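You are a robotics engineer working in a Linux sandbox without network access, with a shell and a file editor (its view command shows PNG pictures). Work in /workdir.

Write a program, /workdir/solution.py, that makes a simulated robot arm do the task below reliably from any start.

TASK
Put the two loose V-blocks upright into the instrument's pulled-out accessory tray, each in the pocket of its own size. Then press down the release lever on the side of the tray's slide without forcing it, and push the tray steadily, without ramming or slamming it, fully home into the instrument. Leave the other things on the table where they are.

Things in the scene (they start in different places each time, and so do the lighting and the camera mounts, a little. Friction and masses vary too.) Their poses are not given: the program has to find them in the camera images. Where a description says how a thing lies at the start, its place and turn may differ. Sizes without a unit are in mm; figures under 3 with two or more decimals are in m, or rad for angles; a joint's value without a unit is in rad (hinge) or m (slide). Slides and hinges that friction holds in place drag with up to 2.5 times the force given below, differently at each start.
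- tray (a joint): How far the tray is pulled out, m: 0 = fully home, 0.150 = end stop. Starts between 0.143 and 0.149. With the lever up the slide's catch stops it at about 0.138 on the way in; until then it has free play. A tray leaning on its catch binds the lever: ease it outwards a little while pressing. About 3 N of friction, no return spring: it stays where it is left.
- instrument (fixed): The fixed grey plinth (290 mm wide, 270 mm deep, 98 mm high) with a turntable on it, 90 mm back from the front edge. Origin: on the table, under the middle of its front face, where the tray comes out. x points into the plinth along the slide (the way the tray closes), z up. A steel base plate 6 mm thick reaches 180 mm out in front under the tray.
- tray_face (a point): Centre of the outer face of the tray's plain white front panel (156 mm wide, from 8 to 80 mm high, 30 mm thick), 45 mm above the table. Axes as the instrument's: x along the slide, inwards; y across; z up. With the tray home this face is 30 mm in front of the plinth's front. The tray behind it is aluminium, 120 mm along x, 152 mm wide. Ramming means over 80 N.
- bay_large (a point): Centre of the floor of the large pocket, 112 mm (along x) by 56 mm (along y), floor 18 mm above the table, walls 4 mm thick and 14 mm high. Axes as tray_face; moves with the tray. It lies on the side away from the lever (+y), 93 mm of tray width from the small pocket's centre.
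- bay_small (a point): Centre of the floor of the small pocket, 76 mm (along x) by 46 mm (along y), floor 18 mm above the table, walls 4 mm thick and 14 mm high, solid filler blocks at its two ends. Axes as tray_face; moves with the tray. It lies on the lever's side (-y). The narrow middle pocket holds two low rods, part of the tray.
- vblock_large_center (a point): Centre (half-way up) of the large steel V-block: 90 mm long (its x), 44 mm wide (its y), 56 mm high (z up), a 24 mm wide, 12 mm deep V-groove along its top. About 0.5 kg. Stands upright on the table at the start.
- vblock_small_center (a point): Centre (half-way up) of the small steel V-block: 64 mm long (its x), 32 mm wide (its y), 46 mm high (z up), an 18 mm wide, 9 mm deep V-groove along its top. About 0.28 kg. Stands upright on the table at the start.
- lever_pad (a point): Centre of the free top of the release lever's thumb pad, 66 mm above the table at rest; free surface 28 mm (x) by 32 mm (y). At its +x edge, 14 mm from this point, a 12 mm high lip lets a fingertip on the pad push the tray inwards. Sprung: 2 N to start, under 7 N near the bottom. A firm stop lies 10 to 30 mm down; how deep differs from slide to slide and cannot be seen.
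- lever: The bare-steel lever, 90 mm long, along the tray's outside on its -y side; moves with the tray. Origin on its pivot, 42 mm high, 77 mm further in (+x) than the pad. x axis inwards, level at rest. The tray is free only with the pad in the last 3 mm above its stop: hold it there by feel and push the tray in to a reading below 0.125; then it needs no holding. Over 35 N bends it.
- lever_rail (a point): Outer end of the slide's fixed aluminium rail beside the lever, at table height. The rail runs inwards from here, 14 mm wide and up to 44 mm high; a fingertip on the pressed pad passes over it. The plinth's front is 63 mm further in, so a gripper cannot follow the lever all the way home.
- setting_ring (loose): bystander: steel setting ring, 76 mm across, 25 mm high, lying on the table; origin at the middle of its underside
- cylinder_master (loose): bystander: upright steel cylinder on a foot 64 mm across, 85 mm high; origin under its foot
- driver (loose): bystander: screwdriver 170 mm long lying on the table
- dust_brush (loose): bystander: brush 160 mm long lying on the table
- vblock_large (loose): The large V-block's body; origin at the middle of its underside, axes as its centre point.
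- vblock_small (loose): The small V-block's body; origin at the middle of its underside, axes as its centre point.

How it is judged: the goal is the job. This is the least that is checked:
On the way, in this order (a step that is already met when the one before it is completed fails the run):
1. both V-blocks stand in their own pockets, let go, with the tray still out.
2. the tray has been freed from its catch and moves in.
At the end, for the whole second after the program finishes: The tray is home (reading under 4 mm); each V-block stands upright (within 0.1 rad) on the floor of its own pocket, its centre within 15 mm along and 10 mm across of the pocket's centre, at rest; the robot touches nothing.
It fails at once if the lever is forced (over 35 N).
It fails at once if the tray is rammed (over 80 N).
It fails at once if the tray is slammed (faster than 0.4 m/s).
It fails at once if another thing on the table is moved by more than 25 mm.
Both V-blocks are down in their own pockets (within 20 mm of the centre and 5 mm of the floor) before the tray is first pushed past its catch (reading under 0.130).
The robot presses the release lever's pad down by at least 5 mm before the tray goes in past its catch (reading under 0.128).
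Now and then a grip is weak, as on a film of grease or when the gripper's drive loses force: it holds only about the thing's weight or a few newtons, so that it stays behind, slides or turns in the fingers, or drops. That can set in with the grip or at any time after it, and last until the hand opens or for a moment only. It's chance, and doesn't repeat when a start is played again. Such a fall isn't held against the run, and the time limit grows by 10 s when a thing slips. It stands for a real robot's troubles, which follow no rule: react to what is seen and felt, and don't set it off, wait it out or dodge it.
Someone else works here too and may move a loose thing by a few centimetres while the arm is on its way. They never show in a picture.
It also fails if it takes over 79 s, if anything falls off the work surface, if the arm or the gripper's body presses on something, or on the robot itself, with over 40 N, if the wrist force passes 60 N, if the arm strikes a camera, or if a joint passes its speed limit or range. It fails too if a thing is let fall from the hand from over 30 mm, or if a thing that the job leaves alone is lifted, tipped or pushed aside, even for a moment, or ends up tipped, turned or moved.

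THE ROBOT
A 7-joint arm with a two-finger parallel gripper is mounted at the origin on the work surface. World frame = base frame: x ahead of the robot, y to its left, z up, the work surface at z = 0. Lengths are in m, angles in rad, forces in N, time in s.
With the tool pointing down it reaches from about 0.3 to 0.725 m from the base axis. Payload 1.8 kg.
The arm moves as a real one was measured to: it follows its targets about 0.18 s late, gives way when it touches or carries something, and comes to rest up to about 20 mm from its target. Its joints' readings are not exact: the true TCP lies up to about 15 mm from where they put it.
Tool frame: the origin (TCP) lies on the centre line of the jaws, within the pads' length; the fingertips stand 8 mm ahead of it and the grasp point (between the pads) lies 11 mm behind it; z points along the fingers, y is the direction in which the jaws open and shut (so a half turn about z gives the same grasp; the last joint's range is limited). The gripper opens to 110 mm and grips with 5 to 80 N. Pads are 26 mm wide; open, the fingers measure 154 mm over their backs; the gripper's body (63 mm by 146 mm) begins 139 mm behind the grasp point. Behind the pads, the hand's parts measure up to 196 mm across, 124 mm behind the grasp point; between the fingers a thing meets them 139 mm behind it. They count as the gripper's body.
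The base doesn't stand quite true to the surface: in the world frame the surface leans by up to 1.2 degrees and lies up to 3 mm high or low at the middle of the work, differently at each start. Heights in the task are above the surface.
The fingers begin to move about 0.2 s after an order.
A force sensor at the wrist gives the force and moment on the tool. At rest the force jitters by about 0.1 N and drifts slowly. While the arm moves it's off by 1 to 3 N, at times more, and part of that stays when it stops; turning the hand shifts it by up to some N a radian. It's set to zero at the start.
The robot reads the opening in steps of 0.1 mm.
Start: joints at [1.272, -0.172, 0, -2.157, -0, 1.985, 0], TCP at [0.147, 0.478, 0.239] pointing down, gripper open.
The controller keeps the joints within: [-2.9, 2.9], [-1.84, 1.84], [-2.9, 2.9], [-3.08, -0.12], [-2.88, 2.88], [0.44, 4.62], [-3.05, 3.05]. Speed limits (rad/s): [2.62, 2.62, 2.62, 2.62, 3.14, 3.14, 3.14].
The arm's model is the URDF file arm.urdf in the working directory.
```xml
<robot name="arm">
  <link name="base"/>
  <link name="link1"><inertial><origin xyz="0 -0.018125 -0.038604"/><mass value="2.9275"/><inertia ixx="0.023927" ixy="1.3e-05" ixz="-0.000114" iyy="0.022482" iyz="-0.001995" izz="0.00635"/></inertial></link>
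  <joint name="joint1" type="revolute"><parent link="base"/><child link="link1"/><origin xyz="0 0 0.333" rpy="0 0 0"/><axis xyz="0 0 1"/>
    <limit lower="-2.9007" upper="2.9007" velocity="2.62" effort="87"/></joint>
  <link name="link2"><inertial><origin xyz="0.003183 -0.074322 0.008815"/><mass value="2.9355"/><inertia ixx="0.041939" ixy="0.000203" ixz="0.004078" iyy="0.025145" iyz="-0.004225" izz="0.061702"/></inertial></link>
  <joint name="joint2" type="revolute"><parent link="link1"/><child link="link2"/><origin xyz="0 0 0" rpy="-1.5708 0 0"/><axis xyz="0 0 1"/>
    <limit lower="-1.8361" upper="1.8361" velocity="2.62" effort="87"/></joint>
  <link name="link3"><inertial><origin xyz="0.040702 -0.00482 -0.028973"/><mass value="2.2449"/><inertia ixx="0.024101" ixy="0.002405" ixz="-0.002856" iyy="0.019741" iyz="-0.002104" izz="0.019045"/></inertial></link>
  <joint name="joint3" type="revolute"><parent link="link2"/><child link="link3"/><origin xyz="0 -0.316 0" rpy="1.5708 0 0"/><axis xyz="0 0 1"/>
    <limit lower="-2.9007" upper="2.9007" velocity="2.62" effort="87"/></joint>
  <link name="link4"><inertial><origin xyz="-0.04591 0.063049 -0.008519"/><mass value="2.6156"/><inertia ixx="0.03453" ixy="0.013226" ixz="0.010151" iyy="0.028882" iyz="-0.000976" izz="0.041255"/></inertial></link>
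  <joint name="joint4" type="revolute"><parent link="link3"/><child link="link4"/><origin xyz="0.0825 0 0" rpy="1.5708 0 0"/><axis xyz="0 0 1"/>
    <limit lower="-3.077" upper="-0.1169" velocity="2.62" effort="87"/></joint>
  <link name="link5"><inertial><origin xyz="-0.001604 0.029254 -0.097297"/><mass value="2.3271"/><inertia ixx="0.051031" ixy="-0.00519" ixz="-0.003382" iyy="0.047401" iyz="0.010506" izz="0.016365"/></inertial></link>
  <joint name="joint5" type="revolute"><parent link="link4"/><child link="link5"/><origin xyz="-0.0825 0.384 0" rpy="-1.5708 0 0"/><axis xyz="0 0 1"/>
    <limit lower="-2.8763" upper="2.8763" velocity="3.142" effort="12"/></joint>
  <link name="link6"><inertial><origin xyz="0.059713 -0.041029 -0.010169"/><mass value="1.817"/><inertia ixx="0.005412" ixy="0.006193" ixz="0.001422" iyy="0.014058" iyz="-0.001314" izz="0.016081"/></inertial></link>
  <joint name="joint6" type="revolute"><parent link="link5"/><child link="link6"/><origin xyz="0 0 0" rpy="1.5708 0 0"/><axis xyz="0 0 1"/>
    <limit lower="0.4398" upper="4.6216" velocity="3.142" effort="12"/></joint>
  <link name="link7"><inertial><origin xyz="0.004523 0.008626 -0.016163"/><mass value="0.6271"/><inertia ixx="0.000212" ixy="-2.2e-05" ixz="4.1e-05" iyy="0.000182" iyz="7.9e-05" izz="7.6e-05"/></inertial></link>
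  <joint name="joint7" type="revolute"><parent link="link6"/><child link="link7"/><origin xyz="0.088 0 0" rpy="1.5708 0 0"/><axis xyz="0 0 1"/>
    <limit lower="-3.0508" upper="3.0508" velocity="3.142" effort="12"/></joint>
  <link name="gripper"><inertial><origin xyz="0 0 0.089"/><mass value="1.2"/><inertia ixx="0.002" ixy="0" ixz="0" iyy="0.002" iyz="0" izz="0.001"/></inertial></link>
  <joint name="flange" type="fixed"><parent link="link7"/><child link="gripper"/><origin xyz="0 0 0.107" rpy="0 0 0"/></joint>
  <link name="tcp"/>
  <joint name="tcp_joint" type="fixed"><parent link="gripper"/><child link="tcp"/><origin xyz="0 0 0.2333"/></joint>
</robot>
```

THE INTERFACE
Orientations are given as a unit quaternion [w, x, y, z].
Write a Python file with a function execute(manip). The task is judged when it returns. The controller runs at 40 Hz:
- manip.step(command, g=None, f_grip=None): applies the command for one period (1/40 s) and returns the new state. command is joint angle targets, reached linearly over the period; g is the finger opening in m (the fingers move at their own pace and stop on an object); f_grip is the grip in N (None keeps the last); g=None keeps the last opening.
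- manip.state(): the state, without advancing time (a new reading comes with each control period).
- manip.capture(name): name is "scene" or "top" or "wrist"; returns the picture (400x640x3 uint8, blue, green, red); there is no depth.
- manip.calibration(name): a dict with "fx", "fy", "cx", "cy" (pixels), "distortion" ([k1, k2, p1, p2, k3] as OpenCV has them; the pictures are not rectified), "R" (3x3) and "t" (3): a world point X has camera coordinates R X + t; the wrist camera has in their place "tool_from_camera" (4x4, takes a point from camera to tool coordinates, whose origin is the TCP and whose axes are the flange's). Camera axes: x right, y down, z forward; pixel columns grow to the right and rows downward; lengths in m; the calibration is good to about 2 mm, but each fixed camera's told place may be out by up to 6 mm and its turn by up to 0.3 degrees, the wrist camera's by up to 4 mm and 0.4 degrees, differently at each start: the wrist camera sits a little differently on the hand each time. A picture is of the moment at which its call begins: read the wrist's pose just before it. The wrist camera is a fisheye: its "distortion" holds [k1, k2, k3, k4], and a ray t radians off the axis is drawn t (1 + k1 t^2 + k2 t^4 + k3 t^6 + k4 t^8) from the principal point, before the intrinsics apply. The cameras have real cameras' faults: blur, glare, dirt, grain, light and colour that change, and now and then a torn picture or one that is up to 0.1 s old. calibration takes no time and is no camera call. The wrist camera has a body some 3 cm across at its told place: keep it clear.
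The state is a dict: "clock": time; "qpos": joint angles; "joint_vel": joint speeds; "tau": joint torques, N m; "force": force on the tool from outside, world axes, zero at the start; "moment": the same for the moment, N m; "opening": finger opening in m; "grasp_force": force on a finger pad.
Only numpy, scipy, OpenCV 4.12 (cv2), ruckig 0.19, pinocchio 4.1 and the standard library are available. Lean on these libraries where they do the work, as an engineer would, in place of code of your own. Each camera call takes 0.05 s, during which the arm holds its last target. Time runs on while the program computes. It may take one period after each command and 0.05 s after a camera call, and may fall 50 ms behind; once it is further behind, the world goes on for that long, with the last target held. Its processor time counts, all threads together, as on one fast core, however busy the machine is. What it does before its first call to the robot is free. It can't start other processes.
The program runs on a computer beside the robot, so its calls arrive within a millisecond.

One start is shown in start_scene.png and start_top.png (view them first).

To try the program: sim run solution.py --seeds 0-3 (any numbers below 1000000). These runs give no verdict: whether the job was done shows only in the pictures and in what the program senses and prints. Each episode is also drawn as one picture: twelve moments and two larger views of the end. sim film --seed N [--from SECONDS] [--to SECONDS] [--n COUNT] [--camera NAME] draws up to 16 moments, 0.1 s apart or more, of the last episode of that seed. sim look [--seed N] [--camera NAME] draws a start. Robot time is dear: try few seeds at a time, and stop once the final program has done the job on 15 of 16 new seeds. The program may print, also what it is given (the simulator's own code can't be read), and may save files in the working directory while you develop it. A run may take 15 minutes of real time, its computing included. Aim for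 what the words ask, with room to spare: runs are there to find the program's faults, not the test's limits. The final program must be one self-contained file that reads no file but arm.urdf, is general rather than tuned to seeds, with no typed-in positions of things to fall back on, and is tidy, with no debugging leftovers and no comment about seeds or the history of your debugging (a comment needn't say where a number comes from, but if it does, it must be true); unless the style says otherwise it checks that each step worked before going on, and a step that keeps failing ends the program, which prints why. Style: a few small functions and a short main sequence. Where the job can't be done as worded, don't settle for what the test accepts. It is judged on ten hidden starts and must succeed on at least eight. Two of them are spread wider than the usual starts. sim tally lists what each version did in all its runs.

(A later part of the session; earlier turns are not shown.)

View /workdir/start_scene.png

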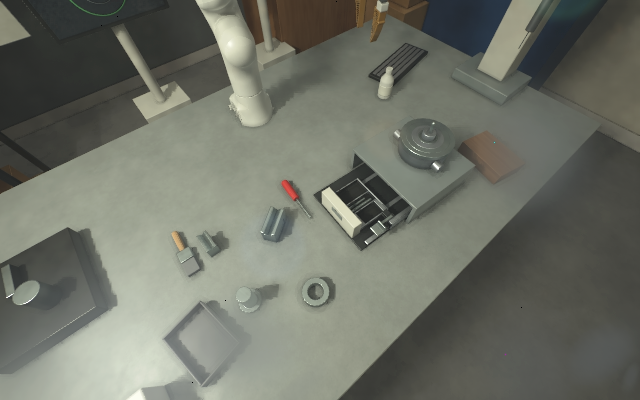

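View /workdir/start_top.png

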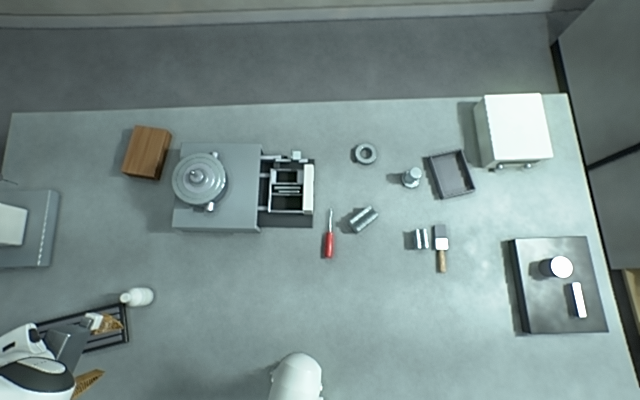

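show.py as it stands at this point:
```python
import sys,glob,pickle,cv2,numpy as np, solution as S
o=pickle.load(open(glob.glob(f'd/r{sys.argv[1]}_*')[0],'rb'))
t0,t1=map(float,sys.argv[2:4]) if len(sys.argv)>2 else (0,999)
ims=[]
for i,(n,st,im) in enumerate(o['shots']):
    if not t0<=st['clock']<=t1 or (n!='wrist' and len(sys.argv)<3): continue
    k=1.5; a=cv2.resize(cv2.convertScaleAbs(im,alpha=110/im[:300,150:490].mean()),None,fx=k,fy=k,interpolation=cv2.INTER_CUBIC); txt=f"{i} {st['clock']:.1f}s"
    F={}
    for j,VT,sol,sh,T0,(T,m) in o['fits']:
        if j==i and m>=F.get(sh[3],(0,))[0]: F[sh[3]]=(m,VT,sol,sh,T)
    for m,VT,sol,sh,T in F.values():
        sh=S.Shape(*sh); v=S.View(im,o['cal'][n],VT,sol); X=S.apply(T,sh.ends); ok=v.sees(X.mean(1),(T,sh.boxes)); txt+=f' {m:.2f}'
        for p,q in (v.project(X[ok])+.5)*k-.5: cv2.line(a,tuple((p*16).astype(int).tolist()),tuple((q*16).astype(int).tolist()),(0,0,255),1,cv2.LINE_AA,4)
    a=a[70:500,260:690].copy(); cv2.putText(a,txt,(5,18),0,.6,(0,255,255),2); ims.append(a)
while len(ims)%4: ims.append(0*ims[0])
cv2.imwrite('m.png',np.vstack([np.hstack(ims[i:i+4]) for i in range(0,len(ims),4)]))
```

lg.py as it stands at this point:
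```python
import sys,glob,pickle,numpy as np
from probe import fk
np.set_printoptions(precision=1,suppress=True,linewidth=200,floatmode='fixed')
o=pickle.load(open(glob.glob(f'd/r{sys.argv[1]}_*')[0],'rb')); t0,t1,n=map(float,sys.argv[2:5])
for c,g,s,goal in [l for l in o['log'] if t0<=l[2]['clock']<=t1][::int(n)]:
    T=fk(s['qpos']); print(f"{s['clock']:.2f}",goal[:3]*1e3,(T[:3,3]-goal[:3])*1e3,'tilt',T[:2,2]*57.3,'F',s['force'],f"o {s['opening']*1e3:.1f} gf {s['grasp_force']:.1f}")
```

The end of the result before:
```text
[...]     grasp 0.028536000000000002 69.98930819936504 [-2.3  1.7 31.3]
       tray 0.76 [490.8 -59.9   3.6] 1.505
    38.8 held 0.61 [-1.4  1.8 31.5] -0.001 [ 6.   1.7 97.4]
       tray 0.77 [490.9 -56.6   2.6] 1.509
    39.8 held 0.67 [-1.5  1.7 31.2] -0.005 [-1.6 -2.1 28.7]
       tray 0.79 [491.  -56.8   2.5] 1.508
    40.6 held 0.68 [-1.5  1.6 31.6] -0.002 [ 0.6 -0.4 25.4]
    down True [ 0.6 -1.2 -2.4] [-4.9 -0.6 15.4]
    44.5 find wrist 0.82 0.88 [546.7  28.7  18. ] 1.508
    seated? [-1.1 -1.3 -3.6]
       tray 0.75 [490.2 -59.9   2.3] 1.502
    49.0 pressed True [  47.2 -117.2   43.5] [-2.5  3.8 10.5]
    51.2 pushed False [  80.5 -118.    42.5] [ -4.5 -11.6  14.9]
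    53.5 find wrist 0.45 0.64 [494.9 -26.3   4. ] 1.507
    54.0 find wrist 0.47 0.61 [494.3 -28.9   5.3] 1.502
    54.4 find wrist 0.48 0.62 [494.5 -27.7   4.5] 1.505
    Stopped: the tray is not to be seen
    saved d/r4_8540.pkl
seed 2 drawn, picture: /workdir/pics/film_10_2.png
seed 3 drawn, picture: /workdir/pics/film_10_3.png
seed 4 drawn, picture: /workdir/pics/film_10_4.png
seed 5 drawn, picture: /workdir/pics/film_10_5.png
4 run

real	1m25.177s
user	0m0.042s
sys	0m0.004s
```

```bash
cd /workdir; python3 show.py 3 14 48; cp m.png m1.png; python3 show.py 4 6 60;  python3 lg.py 4 8.8 11 2;  python3 lg.py 4 28 29.6 2
```

View /workdir/m1.png

View /workdir/m.png

```text
8.80 [ 511.8 -348.0   23.1] [ 0.4 -2.1 12.0] tilt [ 0.1 -0.3] F [ 3.0 -1.6  0.1] o 68.0 gf 0.0
8.85 [ 511.8 -348.0   19.6] [-0.0 -1.8 12.0] tilt [ 0.1 -0.3] F [ 2.6 -2.1  0.1] o 68.0 gf 0.0
8.90 [ 511.8 -348.0   19.6] [-0.3 -1.7  8.6] tilt [ 0.1 -0.3] F [ 2.7 -1.8  0.1] o 68.0 gf 0.0
8.95 [ 511.8 -348.0   19.6] [-0.5 -1.5  5.5] tilt [-0.0 -0.2] F [ 3.7 -2.5 -0.4] o 68.0 gf 0.0
9.00 [ 511.8 -348.0   19.6] [-1.5 -0.9  3.2] tilt [-0.2 -0.1] F [ 2.6 -2.2 -0.7] o 68.0 gf 0.0
9.05 [ 511.8 -348.0   19.6] [-1.9 -0.6  2.1] tilt [-0.3 -0.0] F [ 2.4 -2.0 -0.5] o 68.0 gf 0.0
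9.10 [ 511.8 -348.0   19.6] [-2.0 -0.6  1.9] tilt [-0.3 -0.0] F [ 2.1 -1.7 -0.3] o 68.0 gf 0.0
9.15 [ 511.8 -348.0   19.6] [-1.3 -1.0  2.1] tilt [-0.2 -0.1] F [ 2.7 -2.1  0.4] o 68.0 gf 0.0
9.20 [ 511.8 -348.0   19.6] [-0.6 -1.5  2.3] tilt [-0.0 -0.2] F [ 2.8 -2.2  0.1] o 68.0 gf 0.0
9.25 [ 511.8 -348.0   19.6] [-0.1 -1.8  2.5] tilt [ 0.0 -0.3] F [ 2.7 -2.1  0.2] o 58.9 gf 0.0
9.30 [ 511.8 -348.0   19.6] [ 0.6 -1.5  2.6] tilt [ 0.1 -0.2] F [ -5.9 -11.4   2.2] o 43.4 gf 14.7
9.35 [ 511.8 -348.0   19.6] [ 0.6 -1.5  2.6] tilt [ 0.1 -0.3] F [ 2.7 -2.7 -0.6] o 41.8 gf 70.0
9.40 [ 511.8 -348.0   19.6] [ 0.6 -1.5  2.6] tilt [ 0.1 -0.3] F [ 2.5 -2.5  0.4] o 41.8 gf 70.0
9.45 [ 511.8 -348.0   19.6] [ 0.6 -1.5  2.6] tilt [ 0.1 -0.3] F [ 2.4 -2.5  0.4] o 41.8 gf 70.0
9.50 [ 511.8 -348.0   19.6] [ 0.6 -1.5  2.6] tilt [ 0.1 -0.3] F [ 2.5 -2.6  0.5] o 41.8 gf 70.0
9.55 [ 511.8 -348.0   19.7] [ 0.6 -1.5  2.4] tilt [ 0.1 -0.3] F [ 2.4 -2.4  0.6] o 41.8 gf 70.0
9.60 [ 511.8 -348.0   20.6] [ 0.6 -1.5  1.6] tilt [ 0.1 -0.3] F [ 2.6 -2.6  0.7] o 41.8 gf 70.0
9.65 [ 511.8 -348.0   23.0] [ 0.6 -1.5 -0.8] tilt [ 0.1 -0.3] F [ 2.4 -2.5  0.4] o 41.8 gf 70.0
9.70 [ 511.8 -348.0   27.6] [ 0.7 -1.6 -5.3] tilt [ 0.1 -0.3] F [ 2.4 -2.5 -2.0] o 41.8 gf 70.0
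9.75 [ 511.8 -348.0   34.5] [  0.6  -1.5 -12.1] tilt [ 0.1 -0.3] F [ 3.0 -2.3 -5.1] o 41.8 gf 70.0
9.80 [ 511.8 -348.0   43.2] [  0.2  -1.2 -20.4] tilt [-0.0 -0.2] F [ 2.7 -2.2 -6.8] o 41.8 gf 70.0
9.85 [ 511.8 -348.0   52.9] [ -0.6  -0.7 -28.5] tilt [-0.2 -0.0] F [ 2.4 -1.9 -7.6] o 41.8 gf 70.0
9.90 [ 511.8 -348.0   62.9] [ -1.0  -0.3 -34.9] tilt [-0.4  0.1] F [ 2.3 -1.3 -8.1] o 41.8 gf 70.0
9.95 [ 511.8 -348.0   72.9] [ -1.0  -0.3 -39.0] tilt [-0.5  0.2] F [ 1.9 -1.7 -8.3] o 41.8 gf 70.0
10.00 [ 511.8 -348.0   82.9] [ -0.6  -0.5 -40.7] tilt [-0.6  0.2] F [ 2.2 -1.9 -7.3] o 41.8 gf 70.0
10.05 [ 511.8 -348.0   92.9] [  0.1  -1.0 -40.6] tilt [-0.6  0.2] F [ 2.4 -2.1 -6.4] o 41.8 gf 70.0
10.10 [ 511.8 -348.0  102.9] [  0.9  -1.4 -39.2] tilt [-0.5  0.2] F [ 2.7 -1.9 -5.9] o 41.8 gf 70.0
10.15 [ 511.8 -348.0  112.9] [  1.4  -1.7 -37.1] tilt [-0.4  0.1] F [ 3.1 -2.3 -5.5] o 41.8 gf 70.0
10.20 [ 511.8 -348.0  122.8] [  1.4  -1.6 -34.8] tilt [-0.3  0.1] F [ 3.2 -1.9 -5.7] o 41.8 gf 70.0
10.25 [ 511.8 -348.0  132.0] [  1.0  -1.2 -32.0] tilt [-0.2  0.0] F [ 2.8 -2.9 -5.9] o 41.8 gf 70.0
10.30 [ 511.8 -348.0  139.7] [  0.3  -0.6 -28.1] tilt [-0.2  0.0] F [ 2.2 -1.7 -6.1] o 41.8 gf 70.0
10.35 [ 511.8 -348.0  145.2] [ -0.4  -0.0 -22.6] tilt [-0.1  0.0] F [ 1.9 -1.3 -4.2] o 41.8 gf 47.7
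10.40 [ 511.8 -348.0  148.3] [ -0.6   0.3 -15.3] tilt [-0.1 -0.0] F [ 1.9 -1.8 -3.4] o 41.8 gf 44.6
10.45 [ 511.8 -348.0  149.7] [-0.3  0.2 -7.6] tilt [ 0.1 -0.1] F [ 1.5 -1.1 -2.6] o 41.6 gf 44.2
10.50 [ 511.8 -348.0  150.0] [ 1.4 -0.9 -1.2] tilt [ 0.5 -0.4] F [ 2.9 -1.7 -1.5] o 40.5 gf 44.1
10.55 [ 511.8 -348.0  150.0] [ 2.6 -1.5  2.5] tilt [ 0.8 -0.6] F [ 2.2 -1.8  0.9] o 36.0 gf 0.0
10.60 [ 511.8 -348.0  150.0] [ 3.4 -2.1  4.5] tilt [ 0.9 -0.7] F [ 2.5 -2.0  0.6] o 33.5 gf 0.0
10.65 [ 511.8 -348.0  150.0] [ 3.4 -2.0  5.6] tilt [ 0.9 -0.6] F [ 2.8 -2.0  0.2] o 32.5 gf 0.0
10.70 [ 511.8 -348.0  150.0] [ 2.6 -1.5  6.0] tilt [ 0.7 -0.5] F [ 2.4 -2.2  0.5] o 32.2 gf 0.0
10.75 [ 511.8 -348.0  150.0] [ 1.8 -0.9  5.7] tilt [ 0.5 -0.4] F [ 2.8 -1.9  0.5] o 35.2 gf 0.0
10.80 [ 511.8 -348.0  150.0] [ 1.0 -0.4  4.9] tilt [ 0.4 -0.3] F [ 2.8 -1.9  0.2] o 49.1 gf 0.0
10.85 [ 511.8 -348.0  150.0] [ 0.5 -0.1  3.6] tilt [ 0.2 -0.2] F [ 2.6 -1.9  0.2] o 67.7 gf 0.0
10.90 [ 511.8 -348.0  150.0] [0.2 0.2 2.2] tilt [ 0.1 -0.1] F [ 2.2 -2.1  0.1] o 87.8 gf 0.0
10.95 [ 511.8 -348.0  150.0] [-0.2  0.4  0.6] tilt [ 0.0 -0.1] F [ 2.7 -1.9  0.0] o 102.2 gf 0.0
28.00 [ 648.2 -238.8   30.6] [ 1.6 -1.8 12.3] tilt [ 0.2 -0.2] F [ 2.3 -0.6  0.5] o 56.0 gf 0.0
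28.05 [ 648.2 -238.8   27.1] [ 1.7 -1.9 12.2] tilt [ 0.2 -0.2] F [ 1.6 -0.4  0.8] o 56.0 gf 0.0
28.10 [ 648.2 -238.8   27.1] [ 1.6 -1.8  8.6] tilt [ 0.2 -0.2] F [ 1.9 -0.6  0.3] o 56.0 gf 0.0
28.15 [ 648.2 -238.8   27.1] [ 1.0 -1.6  5.3] tilt [ 0.1 -0.2] F [ 2.7 -0.8 -0.9] o 56.0 gf 0.0
28.20 [ 648.2 -238.8   27.1] [-0.5 -1.1  3.0] tilt [-0.1 -0.1] F [ 1.9 -0.2 -1.0] o 56.0 gf 0.0
28.25 [ 648.2 -238.8   27.1] [-1.4 -0.8  2.1] tilt [-0.2 -0.0] F [ 1.4 -0.1 -0.6] o 56.0 gf 0.0
28.30 [ 648.2 -238.8   27.1] [-1.4 -0.7  2.1] tilt [-0.2 -0.0] F [ 1.8 -0.4  0.1] o 56.0 gf 0.0
28.35 [ 648.2 -238.8   27.1] [-0.8 -0.9  2.2] tilt [-0.1 -0.1] F [ 2.1 -0.5 -0.1] o 56.0 gf 0.0
28.40 [ 648.2 -238.8   27.1] [-0.3 -1.1  2.4] tilt [-0.0 -0.1] F [ 2.3 -0.6  0.1] o 56.0 gf 0.0
28.45 [ 648.2 -238.8   27.1] [ 0.1 -1.2  2.5] tilt [ 0.1 -0.1] F [ 2.1 -0.5  0.0] o 46.9 gf 0.0
28.50 [ 648.2 -238.8   27.1] [ 0.3 -1.0  2.5] tilt [ 0.1 -0.1] F [-0.2 -3.4 -0.9] o 31.4 gf 7.5
28.55 [ 648.2 -238.8   27.1] [ 0.6 -1.1  2.5] tilt [ 0.1 -0.2] F [ 1.7 -0.4 -0.0] o 28.5 gf 70.0
28.60 [ 648.2 -238.8   27.1] [ 0.7 -1.1  2.5] tilt [ 0.1 -0.2] F [ 1.7 -0.5  0.4] o 28.5 gf 70.0
28.65 [ 648.2 -238.8   27.1] [ 0.7 -1.1  2.5] tilt [ 0.1 -0.2] F [ 1.7 -0.7  0.4] o 28.5 gf 70.0
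28.70 [ 648.2 -238.8   27.1] [ 0.6 -1.1  2.5] tilt [ 0.1 -0.2] F [ 1.8 -0.6  0.5] o 29.5 gf 39.0
28.75 [ 648.2 -238.8   27.1] [ 0.6 -1.1  2.5] tilt [ 0.1 -0.2] F [ 2.0 -0.6  0.2] o 31.5 gf 7.8
28.80 [ 648.2 -238.8   27.1] [ 0.6 -1.1  2.5] tilt [ 0.1 -0.2] F [ 2.0 -0.7  0.3] o 31.6 gf 5.4
28.85 [ 648.2 -238.8   27.1] [ 0.6 -1.1  2.5] tilt [ 0.1 -0.2] F [ 2.1 -0.6  0.4] o 31.6 gf 5.1
28.90 [ 648.2 -238.8   27.1] [ 0.6 -1.1  2.5] tilt [ 0.1 -0.2] F [ 1.9 -0.7  0.5] o 31.6 gf 5.1
28.95 [ 648.2 -238.8   27.3] [ 0.6 -1.0  2.3] tilt [ 0.1 -0.2] F [ 2.0 -0.6  0.6] o 31.6 gf 5.1
29.00 [ 648.2 -238.8   28.1] [ 0.6 -1.1  1.4] tilt [ 0.1 -0.2] F [ 1.9 -0.7  0.5] o 31.6 gf 5.1
29.05 [ 648.2 -238.8   30.5] [ 0.6 -1.1 -0.9] tilt [ 0.1 -0.2] F [ 2.0 -0.6  0.6] o 31.6 gf 5.1
29.10 [ 648.2 -238.8   35.1] [ 0.7 -1.1 -5.4] tilt [ 0.1 -0.2] F [ 1.7 -0.5 -0.6] o 31.6 gf 5.1
29.15 [ 648.2 -238.8   42.1] [  0.7  -1.1 -12.0] tilt [ 0.1 -0.2] F [ 1.5 -0.7 -1.3] o 31.6 gf 5.1
29.20 [ 648.2 -238.8   50.8] [  0.9  -1.1 -19.3] tilt [ 0.1 -0.2] F [ 1.8 -0.9 -1.9] o 31.6 gf 5.1
29.25 [ 648.2 -238.8   60.5] [  1.1  -1.2 -25.7] tilt [-0.0 -0.1] F [ 1.7  0.0 -2.3] o 31.6 gf 5.1
29.30 [ 648.2 -238.8   70.5] [  1.4  -1.3 -30.3] tilt [-0.1 -0.1] F [ 1.5 -0.4 -2.4] o 31.5 gf 5.1
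29.35 [ 648.2 -238.8   80.5] [  1.9  -1.4 -32.7] tilt [-0.1 -0.1] F [ 1.4 -0.3 -2.4] o 31.0 gf 5.1
29.40 [ 648.2 -238.8   90.5] [  2.3  -1.5 -33.1] tilt [-0.1 -0.1] F [ 2.4 -1.2 -1.6] o 27.1 gf 0.0
29.45 [ 648.2 -238.8   95.5] [  2.6  -1.6 -27.2] tilt [-0.1 -0.1] F [ 2.0 -0.8 -0.7] o 22.5 gf 0.0
29.50 [ 648.2 -238.8   95.9] [  2.3  -1.4 -16.0] tilt [ 0.0 -0.1] F [ 2.0  0.1 -0.6] o 20.9 gf 0.0
29.55 [ 648.2 -238.8   97.4] [ 3.6 -1.9 -6.5] tilt [ 0.5 -0.3] F [ 2.2 -0.2  1.8] o 20.3 gf 0.0
29.60 [ 648.2 -238.8  100.8] [ 6.3 -2.8 -1.4] tilt [ 1.1 -0.5] F [ 2.1 -0.6  2.8] o 20.0 gf 0.0
```

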